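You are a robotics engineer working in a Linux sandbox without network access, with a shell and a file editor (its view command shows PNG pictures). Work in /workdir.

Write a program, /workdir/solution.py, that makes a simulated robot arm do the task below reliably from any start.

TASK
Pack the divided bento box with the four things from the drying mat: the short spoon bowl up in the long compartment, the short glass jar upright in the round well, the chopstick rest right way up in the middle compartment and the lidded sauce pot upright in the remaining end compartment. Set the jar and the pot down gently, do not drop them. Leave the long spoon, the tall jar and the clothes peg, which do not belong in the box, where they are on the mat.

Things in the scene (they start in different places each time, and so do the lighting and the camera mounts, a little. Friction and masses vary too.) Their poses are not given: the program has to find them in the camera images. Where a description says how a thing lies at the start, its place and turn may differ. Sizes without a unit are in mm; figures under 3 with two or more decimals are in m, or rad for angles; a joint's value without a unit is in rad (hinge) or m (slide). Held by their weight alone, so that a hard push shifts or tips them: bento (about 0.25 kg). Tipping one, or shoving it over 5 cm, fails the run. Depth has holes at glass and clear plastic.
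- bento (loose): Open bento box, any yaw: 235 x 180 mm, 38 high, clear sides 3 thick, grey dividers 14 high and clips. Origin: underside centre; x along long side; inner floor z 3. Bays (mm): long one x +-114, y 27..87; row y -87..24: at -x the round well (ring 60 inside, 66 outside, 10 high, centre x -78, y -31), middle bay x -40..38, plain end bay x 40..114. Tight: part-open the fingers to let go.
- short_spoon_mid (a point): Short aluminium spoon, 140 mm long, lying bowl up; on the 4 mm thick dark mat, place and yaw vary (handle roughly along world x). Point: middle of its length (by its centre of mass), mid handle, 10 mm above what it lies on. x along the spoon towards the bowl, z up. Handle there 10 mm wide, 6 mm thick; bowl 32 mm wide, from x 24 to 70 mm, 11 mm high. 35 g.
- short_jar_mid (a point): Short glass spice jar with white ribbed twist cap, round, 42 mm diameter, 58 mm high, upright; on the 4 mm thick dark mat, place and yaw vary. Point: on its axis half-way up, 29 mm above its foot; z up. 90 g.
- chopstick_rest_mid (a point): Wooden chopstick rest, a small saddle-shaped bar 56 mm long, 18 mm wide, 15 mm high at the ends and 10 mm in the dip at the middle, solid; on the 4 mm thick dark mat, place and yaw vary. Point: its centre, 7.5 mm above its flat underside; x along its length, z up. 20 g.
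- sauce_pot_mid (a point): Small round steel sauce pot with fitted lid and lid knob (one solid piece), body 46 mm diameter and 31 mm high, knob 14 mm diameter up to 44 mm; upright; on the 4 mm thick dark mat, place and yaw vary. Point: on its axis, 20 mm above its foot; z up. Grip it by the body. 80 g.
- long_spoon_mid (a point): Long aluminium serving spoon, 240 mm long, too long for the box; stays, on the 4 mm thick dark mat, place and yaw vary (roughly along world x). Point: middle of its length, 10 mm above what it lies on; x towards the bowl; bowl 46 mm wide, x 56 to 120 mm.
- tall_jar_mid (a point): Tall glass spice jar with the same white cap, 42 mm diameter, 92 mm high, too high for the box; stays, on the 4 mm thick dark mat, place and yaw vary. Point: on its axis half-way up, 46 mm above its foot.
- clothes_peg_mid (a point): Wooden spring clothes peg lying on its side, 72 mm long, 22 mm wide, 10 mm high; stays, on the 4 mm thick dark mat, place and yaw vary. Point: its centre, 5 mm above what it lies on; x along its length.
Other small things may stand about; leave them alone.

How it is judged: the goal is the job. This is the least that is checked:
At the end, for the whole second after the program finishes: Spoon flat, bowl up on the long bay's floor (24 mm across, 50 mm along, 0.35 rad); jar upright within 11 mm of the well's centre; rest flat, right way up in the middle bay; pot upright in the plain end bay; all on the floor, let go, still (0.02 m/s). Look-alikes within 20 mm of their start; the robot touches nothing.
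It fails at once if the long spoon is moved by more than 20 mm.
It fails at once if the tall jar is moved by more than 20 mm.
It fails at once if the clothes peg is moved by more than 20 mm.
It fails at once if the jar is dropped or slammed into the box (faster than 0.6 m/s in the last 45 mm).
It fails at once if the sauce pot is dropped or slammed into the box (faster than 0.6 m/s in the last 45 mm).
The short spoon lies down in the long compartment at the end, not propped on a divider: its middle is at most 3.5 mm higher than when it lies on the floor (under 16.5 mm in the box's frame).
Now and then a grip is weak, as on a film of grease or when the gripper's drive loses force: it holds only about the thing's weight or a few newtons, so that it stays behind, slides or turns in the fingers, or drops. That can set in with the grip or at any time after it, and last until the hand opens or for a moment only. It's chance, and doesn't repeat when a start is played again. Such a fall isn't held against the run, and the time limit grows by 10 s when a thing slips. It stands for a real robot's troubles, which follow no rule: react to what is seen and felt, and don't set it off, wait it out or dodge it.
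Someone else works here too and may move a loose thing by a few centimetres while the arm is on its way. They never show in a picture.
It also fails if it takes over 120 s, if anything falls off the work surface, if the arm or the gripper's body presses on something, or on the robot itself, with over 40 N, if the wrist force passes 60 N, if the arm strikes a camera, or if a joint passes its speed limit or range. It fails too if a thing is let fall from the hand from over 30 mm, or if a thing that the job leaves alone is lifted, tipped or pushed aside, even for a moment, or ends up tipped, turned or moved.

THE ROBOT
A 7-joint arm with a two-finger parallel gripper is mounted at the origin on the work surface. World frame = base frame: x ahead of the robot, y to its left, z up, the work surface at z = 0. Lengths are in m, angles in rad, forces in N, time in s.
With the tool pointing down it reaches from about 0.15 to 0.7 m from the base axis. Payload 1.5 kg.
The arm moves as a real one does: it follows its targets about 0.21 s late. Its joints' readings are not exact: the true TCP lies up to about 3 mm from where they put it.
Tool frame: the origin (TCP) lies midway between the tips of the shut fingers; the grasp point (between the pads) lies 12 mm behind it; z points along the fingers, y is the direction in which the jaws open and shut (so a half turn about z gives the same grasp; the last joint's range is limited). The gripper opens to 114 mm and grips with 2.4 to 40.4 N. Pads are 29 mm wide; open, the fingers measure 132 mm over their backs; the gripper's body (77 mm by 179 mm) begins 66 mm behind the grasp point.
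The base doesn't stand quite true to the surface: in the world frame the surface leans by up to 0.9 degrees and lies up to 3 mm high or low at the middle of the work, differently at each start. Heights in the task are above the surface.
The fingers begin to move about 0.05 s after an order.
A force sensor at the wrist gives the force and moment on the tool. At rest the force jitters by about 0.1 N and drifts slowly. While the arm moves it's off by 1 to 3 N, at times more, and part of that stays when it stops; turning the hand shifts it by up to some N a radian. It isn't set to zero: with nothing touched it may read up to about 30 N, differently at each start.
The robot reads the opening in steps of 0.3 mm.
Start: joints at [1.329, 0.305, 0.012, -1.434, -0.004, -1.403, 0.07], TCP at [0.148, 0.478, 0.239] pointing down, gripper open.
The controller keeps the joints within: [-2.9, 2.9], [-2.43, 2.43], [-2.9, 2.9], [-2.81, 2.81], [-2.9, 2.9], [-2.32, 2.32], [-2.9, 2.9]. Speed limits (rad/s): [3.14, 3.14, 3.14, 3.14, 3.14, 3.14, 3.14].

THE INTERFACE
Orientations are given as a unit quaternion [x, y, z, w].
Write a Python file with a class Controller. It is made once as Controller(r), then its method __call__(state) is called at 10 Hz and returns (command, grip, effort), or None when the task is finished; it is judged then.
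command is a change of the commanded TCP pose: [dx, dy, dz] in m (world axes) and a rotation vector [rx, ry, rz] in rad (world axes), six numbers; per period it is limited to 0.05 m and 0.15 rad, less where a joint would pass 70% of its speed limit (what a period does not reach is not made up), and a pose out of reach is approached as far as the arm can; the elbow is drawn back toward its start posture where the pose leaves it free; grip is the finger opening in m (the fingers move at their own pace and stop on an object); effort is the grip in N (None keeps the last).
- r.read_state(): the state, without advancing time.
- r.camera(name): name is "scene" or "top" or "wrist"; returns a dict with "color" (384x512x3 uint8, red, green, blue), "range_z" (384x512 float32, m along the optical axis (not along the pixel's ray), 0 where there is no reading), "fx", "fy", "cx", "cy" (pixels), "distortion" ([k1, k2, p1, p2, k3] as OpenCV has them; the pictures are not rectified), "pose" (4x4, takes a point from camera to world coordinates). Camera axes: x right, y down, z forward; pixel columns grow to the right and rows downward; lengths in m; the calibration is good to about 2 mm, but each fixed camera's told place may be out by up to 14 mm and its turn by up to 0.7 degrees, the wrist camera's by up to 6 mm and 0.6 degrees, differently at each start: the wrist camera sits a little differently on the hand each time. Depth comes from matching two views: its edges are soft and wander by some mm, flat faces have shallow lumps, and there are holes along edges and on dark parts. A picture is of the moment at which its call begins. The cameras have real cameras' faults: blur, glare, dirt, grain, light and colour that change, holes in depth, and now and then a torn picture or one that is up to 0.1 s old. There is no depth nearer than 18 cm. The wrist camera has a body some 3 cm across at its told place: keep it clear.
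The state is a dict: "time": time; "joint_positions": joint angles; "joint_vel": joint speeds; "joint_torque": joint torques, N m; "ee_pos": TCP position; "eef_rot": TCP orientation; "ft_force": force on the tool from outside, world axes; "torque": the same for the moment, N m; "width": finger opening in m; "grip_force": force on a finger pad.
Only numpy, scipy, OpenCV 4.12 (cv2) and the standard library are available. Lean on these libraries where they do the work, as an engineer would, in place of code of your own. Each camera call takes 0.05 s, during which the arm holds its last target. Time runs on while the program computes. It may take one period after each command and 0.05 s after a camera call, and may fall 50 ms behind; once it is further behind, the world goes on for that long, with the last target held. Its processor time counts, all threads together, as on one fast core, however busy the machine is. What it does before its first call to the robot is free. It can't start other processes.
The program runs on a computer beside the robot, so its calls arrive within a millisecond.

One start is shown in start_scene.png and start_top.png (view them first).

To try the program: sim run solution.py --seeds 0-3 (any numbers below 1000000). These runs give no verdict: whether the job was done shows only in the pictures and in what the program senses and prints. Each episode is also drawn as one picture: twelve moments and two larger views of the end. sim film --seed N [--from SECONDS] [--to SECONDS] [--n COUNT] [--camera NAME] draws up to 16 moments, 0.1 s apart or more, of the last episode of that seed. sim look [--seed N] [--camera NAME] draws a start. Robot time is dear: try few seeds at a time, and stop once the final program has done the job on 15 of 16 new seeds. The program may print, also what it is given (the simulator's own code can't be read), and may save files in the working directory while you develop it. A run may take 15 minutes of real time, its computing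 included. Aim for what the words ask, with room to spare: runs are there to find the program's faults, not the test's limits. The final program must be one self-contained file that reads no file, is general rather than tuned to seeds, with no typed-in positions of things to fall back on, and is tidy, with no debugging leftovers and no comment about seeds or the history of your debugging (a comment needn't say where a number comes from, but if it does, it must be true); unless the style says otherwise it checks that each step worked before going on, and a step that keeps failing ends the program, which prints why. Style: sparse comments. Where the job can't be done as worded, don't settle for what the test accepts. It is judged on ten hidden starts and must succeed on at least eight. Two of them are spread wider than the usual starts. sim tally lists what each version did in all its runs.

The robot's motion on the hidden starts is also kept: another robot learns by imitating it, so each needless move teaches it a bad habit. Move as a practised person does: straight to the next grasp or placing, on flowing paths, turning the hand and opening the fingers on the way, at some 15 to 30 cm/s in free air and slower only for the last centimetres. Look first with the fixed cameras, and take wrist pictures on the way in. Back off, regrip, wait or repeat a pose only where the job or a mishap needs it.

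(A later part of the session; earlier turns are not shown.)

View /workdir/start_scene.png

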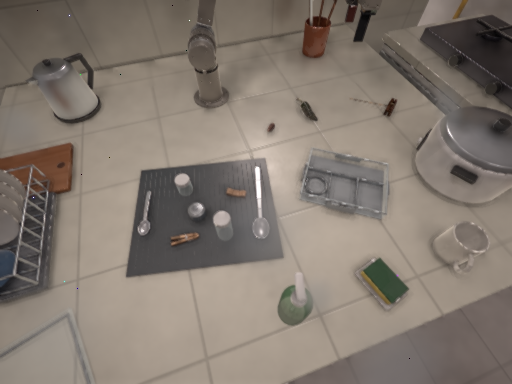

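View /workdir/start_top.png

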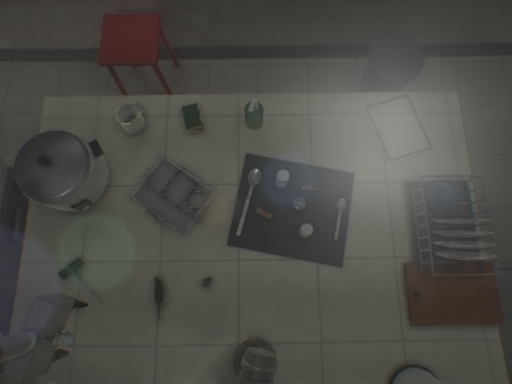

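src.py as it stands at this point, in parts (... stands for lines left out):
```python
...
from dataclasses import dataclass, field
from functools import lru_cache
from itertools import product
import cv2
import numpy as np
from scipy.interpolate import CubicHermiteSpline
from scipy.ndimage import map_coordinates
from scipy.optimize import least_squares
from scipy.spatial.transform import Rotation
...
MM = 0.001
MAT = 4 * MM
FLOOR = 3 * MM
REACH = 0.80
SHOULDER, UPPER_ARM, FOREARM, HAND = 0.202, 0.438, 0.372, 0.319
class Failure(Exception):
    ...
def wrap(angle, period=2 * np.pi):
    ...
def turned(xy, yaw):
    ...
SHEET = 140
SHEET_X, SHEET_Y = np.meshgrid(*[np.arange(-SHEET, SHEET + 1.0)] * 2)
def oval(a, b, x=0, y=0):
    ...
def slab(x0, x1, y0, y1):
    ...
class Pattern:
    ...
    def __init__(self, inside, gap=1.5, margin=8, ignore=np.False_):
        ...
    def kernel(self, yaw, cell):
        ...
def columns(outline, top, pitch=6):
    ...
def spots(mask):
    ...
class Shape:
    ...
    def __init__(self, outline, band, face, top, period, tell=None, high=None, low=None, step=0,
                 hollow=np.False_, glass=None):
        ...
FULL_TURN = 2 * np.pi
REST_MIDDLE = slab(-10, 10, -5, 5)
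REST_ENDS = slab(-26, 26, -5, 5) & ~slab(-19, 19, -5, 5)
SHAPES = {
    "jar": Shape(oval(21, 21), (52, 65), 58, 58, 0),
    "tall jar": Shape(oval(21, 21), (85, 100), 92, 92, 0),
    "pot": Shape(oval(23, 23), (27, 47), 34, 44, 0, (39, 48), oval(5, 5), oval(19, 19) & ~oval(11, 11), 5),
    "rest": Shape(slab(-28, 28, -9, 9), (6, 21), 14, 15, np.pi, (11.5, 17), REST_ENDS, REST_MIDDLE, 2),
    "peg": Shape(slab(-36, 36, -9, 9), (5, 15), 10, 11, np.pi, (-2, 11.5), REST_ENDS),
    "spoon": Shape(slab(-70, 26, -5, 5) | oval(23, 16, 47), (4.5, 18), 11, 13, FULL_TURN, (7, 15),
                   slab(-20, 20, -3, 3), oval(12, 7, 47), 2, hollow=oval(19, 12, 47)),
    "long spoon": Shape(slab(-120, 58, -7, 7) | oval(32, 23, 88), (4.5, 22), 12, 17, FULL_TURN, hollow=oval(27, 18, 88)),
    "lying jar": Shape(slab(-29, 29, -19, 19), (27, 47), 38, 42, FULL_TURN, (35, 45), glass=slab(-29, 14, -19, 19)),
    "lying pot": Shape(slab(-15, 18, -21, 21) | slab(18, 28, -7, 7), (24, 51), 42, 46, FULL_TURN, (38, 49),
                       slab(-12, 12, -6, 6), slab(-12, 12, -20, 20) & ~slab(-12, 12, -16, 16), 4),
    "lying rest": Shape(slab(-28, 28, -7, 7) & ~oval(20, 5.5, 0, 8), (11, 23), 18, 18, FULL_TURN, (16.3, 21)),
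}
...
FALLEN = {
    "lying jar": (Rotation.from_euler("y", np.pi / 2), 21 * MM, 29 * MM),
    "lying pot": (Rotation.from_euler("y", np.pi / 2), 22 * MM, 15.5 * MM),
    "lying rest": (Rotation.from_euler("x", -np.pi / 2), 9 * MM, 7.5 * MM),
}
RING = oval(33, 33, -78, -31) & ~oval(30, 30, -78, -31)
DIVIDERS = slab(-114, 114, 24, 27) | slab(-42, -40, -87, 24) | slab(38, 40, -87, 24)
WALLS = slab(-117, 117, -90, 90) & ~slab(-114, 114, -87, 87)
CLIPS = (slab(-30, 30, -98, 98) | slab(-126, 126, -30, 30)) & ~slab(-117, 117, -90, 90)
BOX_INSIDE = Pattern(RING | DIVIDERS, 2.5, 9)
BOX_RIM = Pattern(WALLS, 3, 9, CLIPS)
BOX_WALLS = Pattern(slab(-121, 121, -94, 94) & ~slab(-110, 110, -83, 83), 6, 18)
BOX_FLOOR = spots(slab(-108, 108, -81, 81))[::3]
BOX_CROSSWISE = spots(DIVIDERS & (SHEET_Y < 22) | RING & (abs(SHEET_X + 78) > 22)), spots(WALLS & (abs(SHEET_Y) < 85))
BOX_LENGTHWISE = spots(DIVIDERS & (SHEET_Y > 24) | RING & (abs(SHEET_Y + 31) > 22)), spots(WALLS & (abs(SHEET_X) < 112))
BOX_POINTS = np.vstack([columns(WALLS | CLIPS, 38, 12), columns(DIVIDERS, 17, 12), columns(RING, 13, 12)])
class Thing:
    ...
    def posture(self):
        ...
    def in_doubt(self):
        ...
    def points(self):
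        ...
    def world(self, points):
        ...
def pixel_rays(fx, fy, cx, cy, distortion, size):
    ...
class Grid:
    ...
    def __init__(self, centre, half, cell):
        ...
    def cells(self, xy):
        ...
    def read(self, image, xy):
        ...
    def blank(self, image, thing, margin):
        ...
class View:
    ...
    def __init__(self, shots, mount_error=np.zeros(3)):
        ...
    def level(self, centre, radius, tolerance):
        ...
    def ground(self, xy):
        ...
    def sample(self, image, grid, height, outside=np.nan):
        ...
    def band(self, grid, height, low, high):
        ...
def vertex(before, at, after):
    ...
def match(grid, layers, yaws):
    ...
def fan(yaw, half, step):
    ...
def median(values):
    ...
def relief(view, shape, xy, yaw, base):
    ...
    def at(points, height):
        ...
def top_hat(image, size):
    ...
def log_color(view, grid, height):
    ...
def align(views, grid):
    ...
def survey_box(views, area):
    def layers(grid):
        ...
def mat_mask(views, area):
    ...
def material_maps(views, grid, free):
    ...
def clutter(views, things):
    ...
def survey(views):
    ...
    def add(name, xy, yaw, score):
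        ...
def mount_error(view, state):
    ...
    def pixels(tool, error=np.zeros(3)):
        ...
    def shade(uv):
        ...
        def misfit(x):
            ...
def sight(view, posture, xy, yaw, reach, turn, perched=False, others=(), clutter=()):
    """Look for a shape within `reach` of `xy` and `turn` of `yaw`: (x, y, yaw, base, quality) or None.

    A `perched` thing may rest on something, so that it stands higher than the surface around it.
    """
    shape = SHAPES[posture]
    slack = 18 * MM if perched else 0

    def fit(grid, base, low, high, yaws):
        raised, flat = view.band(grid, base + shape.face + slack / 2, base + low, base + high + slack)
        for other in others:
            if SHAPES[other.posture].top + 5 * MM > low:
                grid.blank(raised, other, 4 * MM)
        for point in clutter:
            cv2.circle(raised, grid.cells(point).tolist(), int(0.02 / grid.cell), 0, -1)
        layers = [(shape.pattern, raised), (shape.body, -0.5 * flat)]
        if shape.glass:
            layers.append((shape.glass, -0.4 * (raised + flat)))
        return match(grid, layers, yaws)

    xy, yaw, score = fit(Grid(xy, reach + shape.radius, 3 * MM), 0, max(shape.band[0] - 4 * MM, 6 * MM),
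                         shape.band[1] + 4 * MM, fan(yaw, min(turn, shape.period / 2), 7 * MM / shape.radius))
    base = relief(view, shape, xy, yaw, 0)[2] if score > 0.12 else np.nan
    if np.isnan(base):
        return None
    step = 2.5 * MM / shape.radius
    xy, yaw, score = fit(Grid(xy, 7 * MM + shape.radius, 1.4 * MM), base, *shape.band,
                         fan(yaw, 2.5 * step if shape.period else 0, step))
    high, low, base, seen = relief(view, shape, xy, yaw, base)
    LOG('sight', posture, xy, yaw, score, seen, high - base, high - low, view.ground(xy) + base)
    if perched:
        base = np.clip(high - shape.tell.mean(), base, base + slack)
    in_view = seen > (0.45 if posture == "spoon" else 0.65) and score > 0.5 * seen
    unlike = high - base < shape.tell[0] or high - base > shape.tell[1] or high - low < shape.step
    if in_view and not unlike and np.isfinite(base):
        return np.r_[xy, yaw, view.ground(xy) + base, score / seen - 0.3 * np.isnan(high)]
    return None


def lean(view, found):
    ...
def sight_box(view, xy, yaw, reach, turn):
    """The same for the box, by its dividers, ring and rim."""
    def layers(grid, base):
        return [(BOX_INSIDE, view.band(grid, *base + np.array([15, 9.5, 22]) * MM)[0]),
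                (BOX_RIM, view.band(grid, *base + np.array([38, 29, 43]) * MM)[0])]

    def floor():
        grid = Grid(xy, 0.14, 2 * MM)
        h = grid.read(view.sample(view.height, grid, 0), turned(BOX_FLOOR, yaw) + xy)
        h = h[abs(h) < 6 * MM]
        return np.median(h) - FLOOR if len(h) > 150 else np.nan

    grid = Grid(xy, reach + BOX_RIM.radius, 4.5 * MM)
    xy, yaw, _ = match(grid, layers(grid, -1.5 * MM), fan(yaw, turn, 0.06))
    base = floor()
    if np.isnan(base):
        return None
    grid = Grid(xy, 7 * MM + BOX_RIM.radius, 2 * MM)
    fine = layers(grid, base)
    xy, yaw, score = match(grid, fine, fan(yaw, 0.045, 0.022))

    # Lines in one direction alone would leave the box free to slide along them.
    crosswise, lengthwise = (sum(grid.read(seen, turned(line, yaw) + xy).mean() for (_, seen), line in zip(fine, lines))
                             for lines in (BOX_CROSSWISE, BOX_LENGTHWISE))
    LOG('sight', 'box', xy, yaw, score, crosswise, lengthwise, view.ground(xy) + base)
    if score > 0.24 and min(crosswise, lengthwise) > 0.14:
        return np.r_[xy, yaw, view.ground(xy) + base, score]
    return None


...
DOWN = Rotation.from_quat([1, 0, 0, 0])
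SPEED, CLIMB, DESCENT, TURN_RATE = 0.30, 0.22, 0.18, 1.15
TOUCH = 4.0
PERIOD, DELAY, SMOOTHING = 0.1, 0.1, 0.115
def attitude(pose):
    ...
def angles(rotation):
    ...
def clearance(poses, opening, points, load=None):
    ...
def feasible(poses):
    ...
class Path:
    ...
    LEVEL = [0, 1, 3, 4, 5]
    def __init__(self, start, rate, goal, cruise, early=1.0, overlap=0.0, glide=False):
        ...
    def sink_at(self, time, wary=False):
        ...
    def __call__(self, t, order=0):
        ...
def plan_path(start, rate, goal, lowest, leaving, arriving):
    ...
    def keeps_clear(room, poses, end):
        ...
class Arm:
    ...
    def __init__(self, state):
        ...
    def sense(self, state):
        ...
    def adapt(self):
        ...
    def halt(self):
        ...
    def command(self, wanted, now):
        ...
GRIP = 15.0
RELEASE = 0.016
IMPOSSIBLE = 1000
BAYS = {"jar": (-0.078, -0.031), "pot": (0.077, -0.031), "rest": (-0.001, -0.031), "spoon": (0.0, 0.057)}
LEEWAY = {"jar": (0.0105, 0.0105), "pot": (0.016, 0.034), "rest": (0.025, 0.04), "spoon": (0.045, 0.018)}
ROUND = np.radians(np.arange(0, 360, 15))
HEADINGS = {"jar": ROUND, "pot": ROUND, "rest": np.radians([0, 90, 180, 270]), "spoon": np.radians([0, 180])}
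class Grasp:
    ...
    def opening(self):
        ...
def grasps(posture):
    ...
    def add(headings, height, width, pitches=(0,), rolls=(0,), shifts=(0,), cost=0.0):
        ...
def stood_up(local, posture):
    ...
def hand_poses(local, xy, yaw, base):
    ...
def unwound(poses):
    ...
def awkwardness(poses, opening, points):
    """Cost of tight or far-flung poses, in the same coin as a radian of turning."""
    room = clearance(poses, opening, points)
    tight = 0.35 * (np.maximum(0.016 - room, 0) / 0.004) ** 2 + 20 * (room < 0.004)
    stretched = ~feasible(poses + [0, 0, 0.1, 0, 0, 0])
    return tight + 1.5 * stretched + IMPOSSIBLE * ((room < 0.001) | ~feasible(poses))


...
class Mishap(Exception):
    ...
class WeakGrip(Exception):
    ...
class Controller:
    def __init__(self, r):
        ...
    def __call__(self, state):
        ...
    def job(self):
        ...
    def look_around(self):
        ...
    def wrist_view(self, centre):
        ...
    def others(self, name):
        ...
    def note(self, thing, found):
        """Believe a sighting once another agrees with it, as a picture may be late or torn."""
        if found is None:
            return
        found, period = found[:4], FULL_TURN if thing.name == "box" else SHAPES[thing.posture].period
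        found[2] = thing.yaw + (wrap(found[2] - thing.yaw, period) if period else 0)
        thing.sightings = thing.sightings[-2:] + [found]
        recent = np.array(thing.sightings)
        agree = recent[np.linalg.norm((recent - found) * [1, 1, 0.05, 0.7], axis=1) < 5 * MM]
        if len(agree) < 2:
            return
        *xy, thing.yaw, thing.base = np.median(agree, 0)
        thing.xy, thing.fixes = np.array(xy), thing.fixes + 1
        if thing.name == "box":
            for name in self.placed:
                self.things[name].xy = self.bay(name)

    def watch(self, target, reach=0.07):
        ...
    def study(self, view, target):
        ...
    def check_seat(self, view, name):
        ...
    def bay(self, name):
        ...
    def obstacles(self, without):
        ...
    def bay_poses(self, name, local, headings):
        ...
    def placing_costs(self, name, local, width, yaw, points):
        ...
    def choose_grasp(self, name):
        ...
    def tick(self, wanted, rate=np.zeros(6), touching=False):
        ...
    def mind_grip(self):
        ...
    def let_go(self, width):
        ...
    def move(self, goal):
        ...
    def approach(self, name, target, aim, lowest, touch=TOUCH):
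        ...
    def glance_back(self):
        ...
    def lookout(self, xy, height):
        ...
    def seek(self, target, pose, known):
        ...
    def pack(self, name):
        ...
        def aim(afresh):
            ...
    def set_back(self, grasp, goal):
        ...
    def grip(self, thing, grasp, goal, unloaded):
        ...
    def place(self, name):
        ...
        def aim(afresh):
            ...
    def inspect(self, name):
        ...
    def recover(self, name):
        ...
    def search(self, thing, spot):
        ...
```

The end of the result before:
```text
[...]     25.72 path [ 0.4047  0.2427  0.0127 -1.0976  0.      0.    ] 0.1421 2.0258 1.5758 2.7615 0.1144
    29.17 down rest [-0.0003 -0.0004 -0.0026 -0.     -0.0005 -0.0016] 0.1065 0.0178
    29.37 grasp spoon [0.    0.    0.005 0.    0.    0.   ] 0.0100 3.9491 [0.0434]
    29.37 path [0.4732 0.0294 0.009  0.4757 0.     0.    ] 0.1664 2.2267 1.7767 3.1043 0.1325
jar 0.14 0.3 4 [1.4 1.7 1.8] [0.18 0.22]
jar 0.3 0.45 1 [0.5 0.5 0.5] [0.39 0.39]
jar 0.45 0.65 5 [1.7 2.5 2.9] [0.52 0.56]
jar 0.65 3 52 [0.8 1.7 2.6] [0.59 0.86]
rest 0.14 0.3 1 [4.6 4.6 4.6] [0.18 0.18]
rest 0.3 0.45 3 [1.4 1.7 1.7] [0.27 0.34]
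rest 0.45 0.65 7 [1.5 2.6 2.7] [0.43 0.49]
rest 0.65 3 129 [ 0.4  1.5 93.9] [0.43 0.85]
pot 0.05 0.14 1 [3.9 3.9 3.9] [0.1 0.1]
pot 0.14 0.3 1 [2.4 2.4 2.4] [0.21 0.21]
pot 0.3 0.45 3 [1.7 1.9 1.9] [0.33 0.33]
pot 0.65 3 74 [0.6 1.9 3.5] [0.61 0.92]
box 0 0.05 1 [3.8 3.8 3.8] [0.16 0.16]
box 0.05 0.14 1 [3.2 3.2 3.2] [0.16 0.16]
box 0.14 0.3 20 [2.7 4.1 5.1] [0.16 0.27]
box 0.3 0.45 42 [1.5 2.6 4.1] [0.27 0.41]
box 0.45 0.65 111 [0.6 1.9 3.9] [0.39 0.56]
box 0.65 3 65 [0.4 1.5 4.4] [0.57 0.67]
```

```bash
cd /workdir; python3 - <<'E'
s=open('src.py').read()
def rep(a,b):
    global s
    assert s.count(a)>=1,a
    s=s.replace(a,b)
def between(a,b,new):
    global s
    i=s.index(a);j=s.index(b,i);s=s[:i]+new+s[j:]
rep("if score > 0.24 and min(crosswise, lengthwise) > 0.14:","if score > 0.17 and min(crosswise, lengthwise) > 0.13:")
rep('in_view = seen > (0.45 if posture == "spoon" else 0.65) and score > 0.5 * seen','in_view = seen > (0.65 if perched or posture == "long spoon" else 0.45) and score > 0.5 * seen')
rep("score / seen - 0.3 * np.isnan(high)]","score * (0.6 if np.isnan(high) else 1)]")
rep("(x, y, yaw, base, quality)","(x, y, yaw, base, score)")
between("        found, period = found[:4]","        thing.xy, thing.fixes =",'''        period = FULL_TURN if thing.name == "box" else SHAPES[thing.posture].period
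        found[2] = thing.yaw + (wrap(found[2] - thing.yaw, period) if period else 0)
        thing.sightings = thing.sightings[-4:] + [found]
        recent = np.array(thing.sightings)
        agree = np.linalg.norm((recent - found) * [1, 1, 0.05, 0.6, 0], axis=1) < 5.5 * MM
        if agree[-3:].sum() < 2:
            return
        *xy, thing.yaw, thing.base, _ = np.average(recent[agree], 0, recent[agree, 4] ** 2)
''')
rep('''    return tight + 1.5 * stretched +''','''    twist = abs(poses[:, 3] - np.arctan2(poses[:, 1], poses[:, 0]))
    return tight + 1.5 * stretched + 0.4 * twist +''')
rep("Cost of tight or far-flung poses","Cost of tight, far-flung or twisted poses")
open('src.py','w').write(s)
E
grep -v "^ *LOG(" src.py > solution.py; sed -n '1,175p;395,2000p' solution.py; awk 'length>120' solution.py | wc -l
```

```text
"""Pack the bento box: jar, sauce pot, chopstick rest and short spoon.

The fixed cameras give a first map, the wrist camera refines it on the way to each grasp and
placing, and the wrist force tells when a thing has touched down. Units are m, rad, N and s.
A hand pose is [x, y, z, yaw, pitch, roll], with the fingers straight down at zero pitch and roll.
"""
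from dataclasses import dataclass, field
from functools import lru_cache
from itertools import product

import cv2
import numpy as np
from scipy.interpolate import CubicHermiteSpline
from scipy.ndimage import map_coordinates
from scipy.optimize import least_squares
from scipy.spatial.transform import Rotation

cv2.setNumThreads(1)

MM = 0.001
MAT = 4 * MM
FLOOR = 3 * MM
REACH = 0.80
SHOULDER, UPPER_ARM, FOREARM, HAND = 0.202, 0.438, 0.372, 0.319


class Failure(Exception):
    """The job cannot go on."""


def wrap(angle, period=2 * np.pi):
    return (angle + period / 2) % period - period / 2


def turned(xy, yaw):
    c, s = np.cos(yaw), np.sin(yaw)
    return np.asarray(xy, float) @ np.array([[c, s], [-s, c]])


# ---------------------------------------------------------------- shapes

SHEET = 140
SHEET_X, SHEET_Y = np.meshgrid(*[np.arange(-SHEET, SHEET + 1.0)] * 2)


def oval(a, b, x=0, y=0):
    return np.hypot((SHEET_X - x) / a, (SHEET_Y - y) / b) <= 1


def slab(x0, x1, y0, y1):
    return (SHEET_X >= x0) & (SHEET_X <= x1) & (SHEET_Y >= y0) & (SHEET_Y <= y1)


class Pattern:
    """Matched filter for an outline drawn in mm: its inside counts for, a margin against."""

    def __init__(self, inside, gap=1.5, margin=8, ignore=np.False_):
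        away = cv2.distanceTransform(np.uint8(~inside), cv2.DIST_L2, 5)
        around = (away > gap) & (away <= margin) & ~ignore
        self.weights = np.float32(inside / inside.sum() - around / max(around.sum(), 1))
        self.radius = np.hypot(SHEET_X, SHEET_Y)[inside | around].max() * MM
        self.cache = {}

    def kernel(self, yaw, cell):
        if cell not in self.cache:
            self.cache[cell] = cv2.GaussianBlur(self.weights, (0, 0), 0.5 * cell / MM)
        n, scale = int(self.radius / cell) + 1, cell / MM
        axes = turned(np.eye(2), -yaw).T * scale
        warp = np.c_[axes, SHEET - axes @ [n, n]]
        flags = cv2.INTER_LINEAR | cv2.WARP_INVERSE_MAP
        return cv2.warpAffine(self.cache[cell], warp, (2 * n + 1,) * 2, flags=flags) * scale ** 2


def columns(outline, top, pitch=6):
    """Points filling an outline from `top` (mm) downwards, for clearance checks."""
    contours = cv2.findContours(np.uint8(outline), cv2.RETR_LIST, cv2.CHAIN_APPROX_NONE)[0]
    rim = np.vstack([c[::pitch, 0] for c in contours]) - SHEET
    return np.vstack([np.c_[rim, np.full(len(rim), z)] for z in np.arange(top, 4, -18)]) * MM


def spots(mask):
    return np.c_[SHEET_X[::2, ::2][mask[::2, ::2]], SHEET_Y[::2, ::2][mask[::2, ::2]]] * MM


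class Shape:
    """A thing in one posture, seen from above and given in mm.

    `band` spans the heights of its upper faces, which lie mostly at `face`. Its `high` part has
    a height within `tell` and stands at least `step` above its `low` part: that tells look-alikes and postures apart.
    """

    def __init__(self, outline, band, face, top, period, tell=None, high=None, low=None, step=0,
                 hollow=np.False_, glass=None):
        hollow = hollow if glass is None else glass
        inside = outline & ~hollow
        away = cv2.distanceTransform(np.uint8(~outline), cv2.DIST_L2, 5)
        self.pattern, self.body = Pattern(inside, ignore=hollow), Pattern(inside, margin=0)
        self.glass = None if glass is None else Pattern(glass, margin=0)
        self.radius = np.hypot(SHEET_X, SHEET_Y)[away <= 8].max() * MM
        self.band, self.tell = np.array(band) * MM, np.array(tell or band) * MM
        self.face, self.top, self.step, self.period = face * MM, top * MM, step * MM, period
        self.inside, self.surround = spots(inside), spots((away > 7) & (away < 17))
        self.high = self.inside if high is None else spots(high)
        self.low = None if low is None else spots(low)
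        self.points = columns(outline, top)


FULL_TURN = 2 * np.pi
REST_MIDDLE = slab(-10, 10, -5, 5)
REST_ENDS = slab(-26, 26, -5, 5) & ~slab(-19, 19, -5, 5)
SHAPES = {
    "jar": Shape(oval(21, 21), (52, 65), 58, 58, 0),
    "tall jar": Shape(oval(21, 21), (85, 100), 92, 92, 0),
    "pot": Shape(oval(23, 23), (27, 47), 34, 44, 0, (39, 48), oval(5, 5), oval(19, 19) & ~oval(11, 11), 5),
    "rest": Shape(slab(-28, 28, -9, 9), (6, 21), 14, 15, np.pi, (11.5, 17), REST_ENDS, REST_MIDDLE, 2),
    "peg": Shape(slab(-36, 36, -9, 9), (5, 15), 10, 11, np.pi, (-2, 11.5), REST_ENDS),
    "spoon": Shape(slab(-70, 26, -5, 5) | oval(23, 16, 47), (4.5, 18), 11, 13, FULL_TURN, (7, 15),
                   slab(-20, 20, -3, 3), oval(12, 7, 47), 2, hollow=oval(19, 12, 47)),
    "long spoon": Shape(slab(-120, 58, -7, 7) | oval(32, 23, 88), (4.5, 22), 12, 17, FULL_TURN, hollow=oval(27, 18, 88)),
    "lying jar": Shape(slab(-29, 29, -19, 19), (27, 47), 38, 42, FULL_TURN, (35, 45), glass=slab(-29, 14, -19, 19)),
    "lying pot": Shape(slab(-15, 18, -21, 21) | slab(18, 28, -7, 7), (24, 51), 42, 46, FULL_TURN, (38, 49),
                       slab(-12, 12, -6, 6), slab(-12, 12, -20, 20) & ~slab(-12, 12, -16, 16), 4),
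    "lying rest": Shape(slab(-28, 28, -7, 7) & ~oval(20, 5.5, 0, 8), (11, 23), 18, 18, FULL_TURN, (16.3, 21)),
}
# For a thing that has fallen over: how it is turned from upright, and the height of its middle lying and upright.
FALLEN = {
    "lying jar": (Rotation.from_euler("y", np.pi / 2), 21 * MM, 29 * MM),
    "lying pot": (Rotation.from_euler("y", np.pi / 2), 22 * MM, 15.5 * MM),
    "lying rest": (Rotation.from_euler("x", -np.pi / 2), 9 * MM, 7.5 * MM),
}

RING = oval(33, 33, -78, -31) & ~oval(30, 30, -78, -31)
DIVIDERS = slab(-114, 114, 24, 27) | slab(-42, -40, -87, 24) | slab(38, 40, -87, 24)
WALLS = slab(-117, 117, -90, 90) & ~slab(-114, 114, -87, 87)
CLIPS = (slab(-30, 30, -98, 98) | slab(-126, 126, -30, 30)) & ~slab(-117, 117, -90, 90)
BOX_INSIDE = Pattern(RING | DIVIDERS, 2.5, 9)
BOX_RIM = Pattern(WALLS, 3, 9, CLIPS)
BOX_WALLS = Pattern(slab(-121, 121, -94, 94) & ~slab(-110, 110, -83, 83), 6, 18)
BOX_FLOOR = spots(slab(-108, 108, -81, 81))[::3]
BOX_CROSSWISE = spots(DIVIDERS & (SHEET_Y < 22) | RING & (abs(SHEET_X + 78) > 22)), spots(WALLS & (abs(SHEET_Y) < 85))
BOX_LENGTHWISE = spots(DIVIDERS & (SHEET_Y > 24) | RING & (abs(SHEET_Y + 31) > 22)), spots(WALLS & (abs(SHEET_X) < 112))
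BOX_POINTS = np.vstack([columns(WALLS | CLIPS, 38, 12), columns(DIVIDERS, 17, 12), columns(RING, 13, 12)])


@dataclass
class Thing:
    """Where a thing is believed to be; `base` is the height of what it stands on."""
    name: str
    xy: np.ndarray
    yaw: float
    base: float
    sightings: list = field(default_factory=list)
    fixes: int = 0
    surveyed: np.ndarray = None
    fallen: bool = False
    perched: bool = False

    @property
    def posture(self):
        return "lying " + self.name if self.fallen else self.name

    @property
    def in_doubt(self):
        return bool(self.sightings) and np.linalg.norm(self.sightings[-1][:2] - self.xy) > 8 * MM

    @property
    def points(self):
        return self.world(BOX_POINTS if self.name == "box" else SHAPES[self.posture].points)

    def world(self, points):
        return np.c_[turned(points[:, :2], self.yaw) + self.xy, points[:, 2] + self.base]


# ---------------------------------------------------------------- pictures



def survey(views):
    """Find the box and the things on the mat in the fixed cameras' views."""
    area = np.array([[0.53, 0.0], [0.33, 0.55]])
    if not all([view.level(area[0], 0.45, 2 * MM) for view in views]):
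        raise Failure("the fixed cameras do not show the work surface")
    align(views, Grid(*area, 3 * MM))
    for view in views:
        view.level(area[0], 0.45, 2 * MM)
    grid, free = mat_mask(views, area)
    things = {}

    def add(name, xy, yaw, score):
        if score < 0.15:
            raise Failure(f"the fixed cameras do not show the {name}")
        things[name] = Thing(name, xy, yaw, 0.0 if name == "box" else MAT, surveyed=xy)

    add("box", *survey_box(views, area))
    for name in ("tall jar", "jar", "pot"):
        shape = SHAPES[name]
        low, high = shape.band + MAT + np.array([-5, 3]) * MM
        raised = np.mean([view.band(grid, shape.face + MAT, low, high)[0] for view in views], 0)
        add(name, *match(grid, [(shape.pattern, raised * cv2.dilate(free, np.ones((5, 5))))], [0.0]))
        grid.blank(free, things[name], 6 * MM)

    metal, wood = material_maps(views, grid, free)
    for name in ("long spoon", "spoon"):
        yaws = np.r_[fan(0, 0.9, 0.06), fan(np.pi, 0.9, 0.06)]
        add(name, *match(grid, [(SHAPES[name].pattern, metal * free)], yaws))
        grid.blank(free, things[name], 12 * MM)

    # Of the two wooden pieces the rest is the shorter and the higher.
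    pieces = []
    for _ in range(2):
        xy = match(grid, [(SHAPES["rest"].pattern, wood * free)], fan(0, np.pi / 2, 0.26))[0]
        patch = Grid(xy, 0.06, grid.cell)
        local = cv2.getRectSubPix(wood * free, patch.size, tuple((xy - grid.corner) / grid.cell))
        rest, peg = (match(patch, [(SHAPES[name].pattern, local)], fan(0, 1.7, 0.1)) for name in ("rest", "peg"))
        rise = np.mean([np.subtract(*relief(view, SHAPES["rest"], *rest[:2], MAT)[:3:2]) for view in views])
        pieces.append((rest[2] / peg[2] + 40 * np.nan_to_num(rise, nan=7 * MM), rest, peg))
        grid.blank(free, Thing("peg", *peg[:2], 0), 8 * MM)
    pieces.sort(key=lambda piece: piece[0])
    add("peg", *pieces[0][2])
    add("rest", *pieces[1][1])
    return things


# ---------------------------------------------------------------- wrist camera

def mount_error(view, state):
    """The wrist camera's offset from its told place (camera axes), from the outline of the fingertips."""
    points, along, outward = [], [], []
    for side in (-1, 1):
        y, back = side * state["width"] / 2, side * (state["width"] / 2 + 9 * MM)
        for start, end, count, out in (
                ((-0.012, y, 0), (0.011, y, 0), 12, (0, -side, 0)),
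                ((-0.0142, y, -0.003), (-0.0142, y, -0.035), 12, (-1, 0, 0)),
                ((0.0155, back - side * 0.0045, 0), (0.0155, back - side * 0.0015, 0), 5, (1, 0, 0)),
                ((0.0155, back, -0.003), (0.0155, back, -0.035), 12, (1, 0, 0))):
            points += list(np.linspace(start, end, count))
            along += [np.subtract(end, start)] * count
            outward += [out] * count
    hand = Rotation.from_quat(state["eef_rot"])

    def pixels(tool, error=np.zeros(3)):
        seen = (hand.apply(tool) + state["ee_pos"] - view.pose[:3, 3]) @ view.pose[:3, :3] - error
        return cv2.projectPoints(seen, np.zeros(3), np.zeros(3), view.matrix, view.distortion)[0][:, 0]

    points = np.array(points)
    told = pixels(points)
    normal = (pixels(points + 0.01 * np.array(along)) - told)[:, ::-1] * [1, -1]
    normal *= np.sign(((pixels(points + 0.1 * MM * np.array(outward)) - told) * normal).sum(1, keepdims=True))
    normal /= np.linalg.norm(normal, axis=1, keepdims=True)
    grey = cv2.GaussianBlur(np.float32(view.color[..., 1]), (0, 0), 0.7)

    def shade(uv):
        return map_coordinates(grey, [uv[..., 1], uv[..., 0]], order=1, mode="nearest") + 5

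    shifts = np.mgrid[-20:21, -20:21].reshape(2, -1).T[:, None]
    contrast = np.log(shade(told + shifts + 2.5 * normal) / shade(told + shifts - 2.5 * normal))
    edge = told + shifts[np.clip(contrast, -0.5, 0.5).mean(1).argmax()]
    for span in (5, 2.5):
        steps = np.arange(-span, span, 0.1)[:, None, None]
        rise = shade(edge + (steps + 0.7) * normal) - shade(edge + (steps - 0.7) * normal)
        edge = edge + steps[rise.argmax(0), 0] * normal

        # x[3] is how far the bright background blooms into the dark fingers, in pixels.
        def misfit(x):
            return np.r_[((pixels(points, x[:3] * MM) - edge) * normal).sum(1) - x[3], 2 * (x[3] - 1.2)]

        fit = least_squares(misfit, [0, 0, 0, 1.2], loss="cauchy", f_scale=0.5)
        edge = pixels(points, fit.x[:3] * MM)
    good = np.median(abs(fit.fun)) < 0.8 and np.linalg.norm(fit.x[:3]) < 11
    return fit.x[:3] * MM if good else None


def sight(view, posture, xy, yaw, reach, turn, perched=False, others=(), clutter=()):
    """Look for a shape within `reach` of `xy` and `turn` of `yaw`: (x, y, yaw, base, score) or None.

    A `perched` thing may rest on something, so that it stands higher than the surface around it.
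    """
    shape = SHAPES[posture]
    slack = 18 * MM if perched else 0

    def fit(grid, base, low, high, yaws):
        raised, flat = view.band(grid, base + shape.face + slack / 2, base + low, base + high + slack)
        for other in others:
            if SHAPES[other.posture].top + 5 * MM > low:
                grid.blank(raised, other, 4 * MM)
        for point in clutter:
            cv2.circle(raised, grid.cells(point).tolist(), int(0.02 / grid.cell), 0, -1)
        layers = [(shape.pattern, raised), (shape.body, -0.5 * flat)]
        if shape.glass:
            layers.append((shape.glass, -0.4 * (raised + flat)))
        return match(grid, layers, yaws)

    xy, yaw, score = fit(Grid(xy, reach + shape.radius, 3 * MM), 0, max(shape.band[0] - 4 * MM, 6 * MM),
                         shape.band[1] + 4 * MM, fan(yaw, min(turn, shape.period / 2), 7 * MM / shape.radius))
    base = relief(view, shape, xy, yaw, 0)[2] if score > 0.12 else np.nan
    if np.isnan(base):
        return None
    step = 2.5 * MM / shape.radius
    xy, yaw, score = fit(Grid(xy, 7 * MM + shape.radius, 1.4 * MM), base, *shape.band,
                         fan(yaw, 2.5 * step if shape.period else 0, step))
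    high, low, base, seen = relief(view, shape, xy, yaw, base)
    if perched:
        base = np.clip(high - shape.tell.mean(), base, base + slack)
    in_view = seen > (0.65 if perched or posture == "long spoon" else 0.45) and score > 0.5 * seen
    unlike = high - base < shape.tell[0] or high - base > shape.tell[1] or high - low < shape.step
    if in_view and not unlike and np.isfinite(base):
        return np.r_[xy, yaw, view.ground(xy) + base, score * (0.6 if np.isnan(high) else 1)]
    return None


def lean(view, found):
    """Slope of a sighted jar's cap."""
    shape, xy = SHAPES["jar"], found[:2]
    grid = Grid(xy, shape.radius, 1.5 * MM)
    top = found[3] - view.ground(xy) + shape.face
    inner = 0.8 * shape.inside
    h = grid.read(view.sample(view.height, grid, top), inner + xy)
    on = abs(h - top) < 10 * MM
    return np.hypot(*np.linalg.lstsq(np.c_[inner[on], np.ones(on.sum())], h[on], rcond=None)[0][:2])


def sight_box(view, xy, yaw, reach, turn):
    """The same for the box, by its dividers, ring and rim."""
    def layers(grid, base):
        return [(BOX_INSIDE, view.band(grid, *base + np.array([15, 9.5, 22]) * MM)[0]),
< truncated lines 326-758 >
...cal, (len(headings), 6))
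        return unwound(hand_poses(local, self.bay(name), box.yaw + headings, box.base + FLOOR))

    def placing_costs(self, name, local, width, yaw, points):
        """Cost of setting the thing down with each heading, for a hand that comes with `yaw`."""
        poses = self.bay_poses(name, local, HEADINGS[name])
        return abs(poses[:, 3] - yaw) + awkwardness(poses, width + RELEASE, points)

    def choose_grasp(self, name):
        thing, points = self.things[name], self.obstacles(name)
        options = grasps(thing.posture)
        poses = unwound(hand_poses([g.local for g in options], thing.xy, thing.yaw, thing.base))
        costs = abs(poses[:, 3] - self.arm.wanted[3]) + [g.cost for g in options]
        for opening in {g.opening for g in options}:
            same = np.array([g.opening == opening for g in options])
            costs[same] += awkwardness(poses[same], opening, points)
        best, least = None, np.inf
        for rank, i in enumerate(np.argsort(costs)):
            if costs[i] < least and (rank < 12 or least > 15):
                local = stood_up(options[i].local, thing.posture)
                total = costs[i] + 0.8 * self.placing_costs(name, local, options[i].width, poses[i, 3], points).min()
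                if total < least:
                    best, least = i, total
        if least > IMPOSSIBLE / 2:
            raise Failure(f"there is no way to take the {thing.posture} to its bay without hitting something")
        return options[best]

    # Moving

    def tick(self, wanted, rate=np.zeros(6), touching=False):
        if self.held:
            self.mind_grip()
        if not touching:
            self.arm.adapt()
        self.arm.rate = rate
        yield self.arm.command(wanted, self.r.read_state()["time"])

    def mind_grip(self):
        """Notice a lost thing; a grip that fails right at the lift is answered by setting the thing back."""
        arm, force = self.arm, self.arm.state["grip_force"]
        self.weakest = min(self.weakest, force)
        if force > 0.2:
            self.last_held = arm.pose[:2] + 0.2 * arm.rate[:2]
        if arm.state["width"] < self.held.width - 0.004:
            raise Mishap("it slipped out of the fingers")
        if force < 0.35 * GRIP and np.linalg.norm((arm.pose - self.taken)[:3]) < 0.02:
            raise WeakGrip

    def let_go(self, width):
        arm = self.arm
        self.held = self.load = None
        arm.opening = width + RELEASE
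        pose = np.r_[arm.wanted[:2], arm.pose[2] + 0.001, arm.wanted[3:]]
        for _ in range(8):
            yield from self.tick(pose, touching=True)
            if arm.state["width"] > width + 0.004:
                break

    def move(self, goal):
        """Go to a pose in free air; a climb comes mostly first."""
        start = self.arm.wanted
        path = Path(start, self.arm.rate, goal, goal[2], early=0.3 if start[2] < 0.11 else 1.0)
        for t in np.arange(PERIOD, path.end + PERIOD, PERIOD):
            yield from self.tick(path(t), path(t, 1))

    def approach(self, name, target, aim, lowest, touch=TOUCH):
        """Bring the hand to the target, which is watched on the way in, until it is there or touches.

        `aim(afresh)` gives the pose and finger opening for the target's latest place; the path stays at least
        `lowest` above the surface until the target has been seen. Returns the pose and the unloaded force reading.
        """
        arm, known = self.arm, target.fixes - target.fallen
        for _ in range(6):
            goal, opening = aim(True)
            points = self.obstacles(name)
            path = plan_path(arm.wanted, arm.rate, goal, target.base + lowest,
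                             lambda poses: clearance(poses, arm.opening, points, self.load),
                             lambda poses: clearance(poses, opening, points, self.load))
            least_room = min(0.007, clearance(goal, opening, points)[0] - 0.003)
            shift, unloaded, t, last = np.zeros(6), None, 0.0, self.r.read_state()["time"] - PERIOD
            while t < path.end:
                above = arm.pose[2] - target.base
                wary = self.held is not None and self.weakest < 0.9 * GRIP
                if wary and t < path.sink:
                    path.sink_at(path.sink, wary)
                if not self.held and (above > 0.07 or t > path.sink):
                    arm.opening = opening
                if t > path.sink:
                    if unloaded is None or above > lowest - 0.01:
                        unloaded = np.median(arm.forces[-5:])
                    if arm.forces[-1] - unloaded > (touch if above < 0.075 else touch + 3):
                        return goal, unloaded
                near = np.linalg.norm(arm.pose[:2] - goal[:2]) < 0.15 and t > path.arrive - 1.1
                if near and above > lowest - (0.085 if target.in_doubt else 0.06):
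                    self.watch(target)
                    goal = aim(False)[0]
                    if clearance(goal, opening, self.obstacles(name))[0] < least_room:
                        break
                else:
                    self.glance_back()
                off = goal - path.goal - shift
                if np.linalg.norm(off[:2]) + 0.05 * abs(off[3]) > (0.012 if t > path.sink + 0.1 else 0.028):
                    break
                now = self.r.read_state()["time"]
                t, last = t + np.clip(now - last, PERIOD, 1.5 * PERIOD), now
                if target.fixes == known and t > path.sink:
                    if t > path.arrive + 0.8:
                        yield from self.seek(target, path(path.sink), known)
                        break
                    path.sink_at(t, wary)
                shift += 0.5 * off
                yield from self.tick(path(t) + shift, path(t, 1))
            else:
                return goal, np.median(arm.forces[-12:-5]) if unloaded is None else unloaded
        raise Mishap(f"the {target.name} does not hold still")

    def glance_back(self):
        """On the way up from the box, check the thing just set down."""
        if self.placed and self.placed[-1] not in self.checked and not self.held:
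            thing, pose = self.things[self.placed[-1]], self.arm.pose
            if pose[2] > thing.base + SHAPES[thing.name].top + 0.045 and np.linalg.norm(pose[:2] - thing.xy) < 0.09:
                view = self.wrist_view(thing.xy)
                if view:
                    self.check_seat(view, thing.name)

    def lookout(self, xy, height):
        """A pose from which the wrist camera has a clear view of `xy`."""
        yaw = self.arm.wanted[3]
        pose = np.r_[xy - turned([0.05, 0], yaw), height, yaw, 0, 0]
        while not feasible(unwound(pose[None]))[0]:
            pose[:2] *= 0.98
            pose[3] -= 0.02 * (pose[3] - np.arctan2(pose[1], pose[0]))
        return pose

    def seek(self, target, pose, known):
        """The target has not shown up, so look from further back."""
        goal = self.lookout(pose[:2], pose[2] + 0.03)
        yield from self.move(goal)
        for _ in range(6):
            self.watch(target, 0.11)
            if target.fixes > known:
                return
            yield from self.tick(goal)
        if target.name == "box":
            raise Failure("the box cannot be seen any more")
        raise Mishap("it is not where it was")

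    # The steps of the job

    def pack(self, name):
        thing, grasp = self.things[name], None

        def aim(afresh):
            nonlocal grasp
            if afresh:
                grasp = self.choose_grasp(name)
            return unwound(hand_poses(grasp.local, thing.xy, thing.yaw, thing.base))[0], grasp.opening

        goal, unloaded = yield from self.approach(name, thing, aim, 0.122 + 0.5 * SHAPES[thing.posture].top)
        for _ in range(3):
            yield from self.grip(thing, grasp, goal, unloaded)
            try:
                return (yield from self.place(name))
            except WeakGrip:
                print(f"The {name}: the grip gave way, taking hold again.")
                unloaded = yield from self.set_back(grasp, goal)
        raise Mishap("the grip keeps giving way")

    def set_back(self, grasp, goal):
        """Break off the lift and open the fingers around the thing; gives the unloaded force reading."""
        arm = self.arm
        self.held = self.load = None
        unloaded = np.median(arm.forces[-12:])
        for step in range(20):
            left = arm.pose[2] - goal[2]
            touching = step > 1 and arm.forces[-1] - unloaded > TOUCH
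            if left < 0.006 or touching or arm.state["width"] < grasp.width - 0.004:
                arm.opening = grasp.opening
            if step > 2 and (left < 0.005 or touching) and arm.state["width"] > grasp.width + 0.006:
                break
            yield from self.tick(np.r_[goal[:2], max(goal[2], arm.pose[2] - 0.015), goal[3:]], touching=True)
        return unloaded

    def grip(self, thing, grasp, goal, unloaded):
        arm, shape, name = self.arm, SHAPES[thing.posture], thing.name
        width, wide = np.inf, arm.state["width"]
        for step in range(20):
            if arm.forces[-1] - unloaded > TOUCH and arm.state["width"] > grasp.width + 0.004:
                if arm.pose[2] - goal[2] > 0.006:
                    raise Mishap("the fingers met something on the way down")
                goal[2] = arm.pose[2] + 0.002
            if arm.pose[2] - goal[2] < 0.005 or step > 5:
                arm.opening = 0.0
            still, width = abs(arm.state["width"] - width) < 0.0005, arm.state["width"]
            if still and arm.opening == 0 and (width < wide - 0.002 or arm.state["grip_force"] > 0.5 * GRIP):
                break
            yield from self.tick(goal, touching=width < grasp.width + 0.015)
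        if abs(width - grasp.width) > 0.005:
            raise Mishap(f"the fingers shut to {width / MM:.0f} mm, not {grasp.width / MM:.0f} mm")

        # The pads centre the thing between them; along them it is held where the hand came to rest.
        ahead = turned([1, 0], grasp.local[3]) * turned(arm.pose[:2] - goal[:2], -goal[3])[0]
        local = np.r_[grasp.local[:2] + ahead, arm.pose[2] - thing.base, grasp.local[3:]]
        self.held = Grasp(stood_up(local, thing.posture), width, 0)
        self.taken, self.last_held, self.weakest = goal.copy(), thing.xy, GRIP
        sagging = [*thing.xy, thing.base - 0.25 * shape.top]
        body = attitude(goal).inv().apply(np.vstack([thing.points, sagging]) - goal[:3])
        self.load = (body.max(0) + body.min(0)) / 2, np.ptp(body, axis=0) / 2

    def place(self, name):
        arm, box, thing, grasp = self.arm, self.things["box"], self.things[name], self.held
        heading = None

        def aim(afresh):
            nonlocal heading
            if afresh:
                costs = self.placing_costs(name, grasp.local, grasp.width, arm.wanted[3], self.obstacles(name))
                heading = HEADINGS[name][[costs.argmin()]]
            return self.bay_poses(name, grasp.local, heading)[0], grasp.width

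        # Touching down early means either a divider underneath or that the thing has slid in the fingers.
        for touch in (TOUCH, 10.0, 10.0):
            goal, unloaded = yield from self.approach(name, box, aim, 0.108, touch)
            pose, deepest = arm.wanted.copy(), goal[2] - min(0.006, 0.6 * grasp.local[2])
            for _ in range(12):
                if arm.forces[-1] - unloaded > 2.0 or arm.pose[2] < deepest:
                    break
                pose[2] -= 0.001
                yield from self.tick(pose.copy())
            if arm.pose[2] - goal[2] < (0.0065 if touch == TOUCH else 0.022):
                break
            arm.halt()
        else:
            raise Failure(f"something is in the way of the {name} in its bay")
        yield from self.let_go(grasp.width)
        thing.xy, thing.yaw, thing.base = self.bay(name), box.yaw + heading[0], box.base + FLOOR
        thing.fallen = thing.perched = False
        self.placed.append(name)

    def inspect(self, name):
        """Look at a thing in the box that no picture has shown yet."""
        thing, start = self.things[name], self.arm.wanted
        goal = self.lookout(thing.xy, thing.base + 0.15)
        path = Path(start, self.arm.rate, goal, goal[2], early=0.4 if start[2] < 0.11 else 1.0)
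        for t in np.arange(PERIOD, path.end + 0.8, PERIOD):
            if t > path.end - 0.3:
                self.watch(self.things["box"])
            yield from self.tick(path(t), path(t, 1))
            if name in self.checked and t > path.end:
                return
        self.placed.remove(name)
        raise Mishap("it does not sit properly in its bay")

    def recover(self, name):
        """Rise and find the thing again, in whatever posture it has come to rest."""
        arm, thing = self.arm, self.things[name]
        guess = self.last_held if self.held else thing.xy
        self.held, self.load, thing.sightings = None, None, []
        arm.opening = max(arm.opening, arm.state["width"] + 0.012)
        if arm.pose[2] < 0.08:
            arm.halt()
        for offset in ((0, 0), (0.16, 0), (0, 0.2), (-0.16, 0), (0, -0.2)):
            spot = guess + offset
            goal = self.lookout(spot, 0.17)
            if any(offset) and clearance(np.linspace(arm.wanted, goal, 12), arm.opening, self.obstacles(name)).min() < 0.025:
                continue
            yield from self.move(goal)
            for _ in range(5):
                yield from self.tick(goal)
                if self.search(thing, spot):
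                    return
        raise Failure(f"the {name} is lost, or lies in a way that the hand cannot put right")

    def search(self, thing, spot):
        """Try one picture for each posture of the thing; True once two pictures agree."""
        view = self.wrist_view(spot)
        if view is None:
            return False
        clutter = np.unique(self.clutter[:, :2], axis=0) + self.drift
        around = self.others(thing.name), clutter[np.linalg.norm(clutter - spot, axis=1) < 0.3]
        for perched in (False, True):
            finds = []
            for fallen, posture in enumerate((thing.name, "lying " + thing.name)):
                if posture in SHAPES:
                    for yaw in (0, np.pi) if SHAPES[posture].period > np.pi else (0,):
                        found = sight(view, posture, spot, yaw, 0.14, np.pi / 2 + 0.1, perched, *around)
                        finds += [] if found is None else [(found[4], fallen, found)]
            if finds:
                _, thing.fallen, found = max(finds, key=lambda find: find[0])
                thing.perched, known = perched, thing.fixes
                if not thing.sightings:
                    thing.yaw = found[2]
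                self.note(thing, found)
                return thing.fixes > known
        return False
3
```

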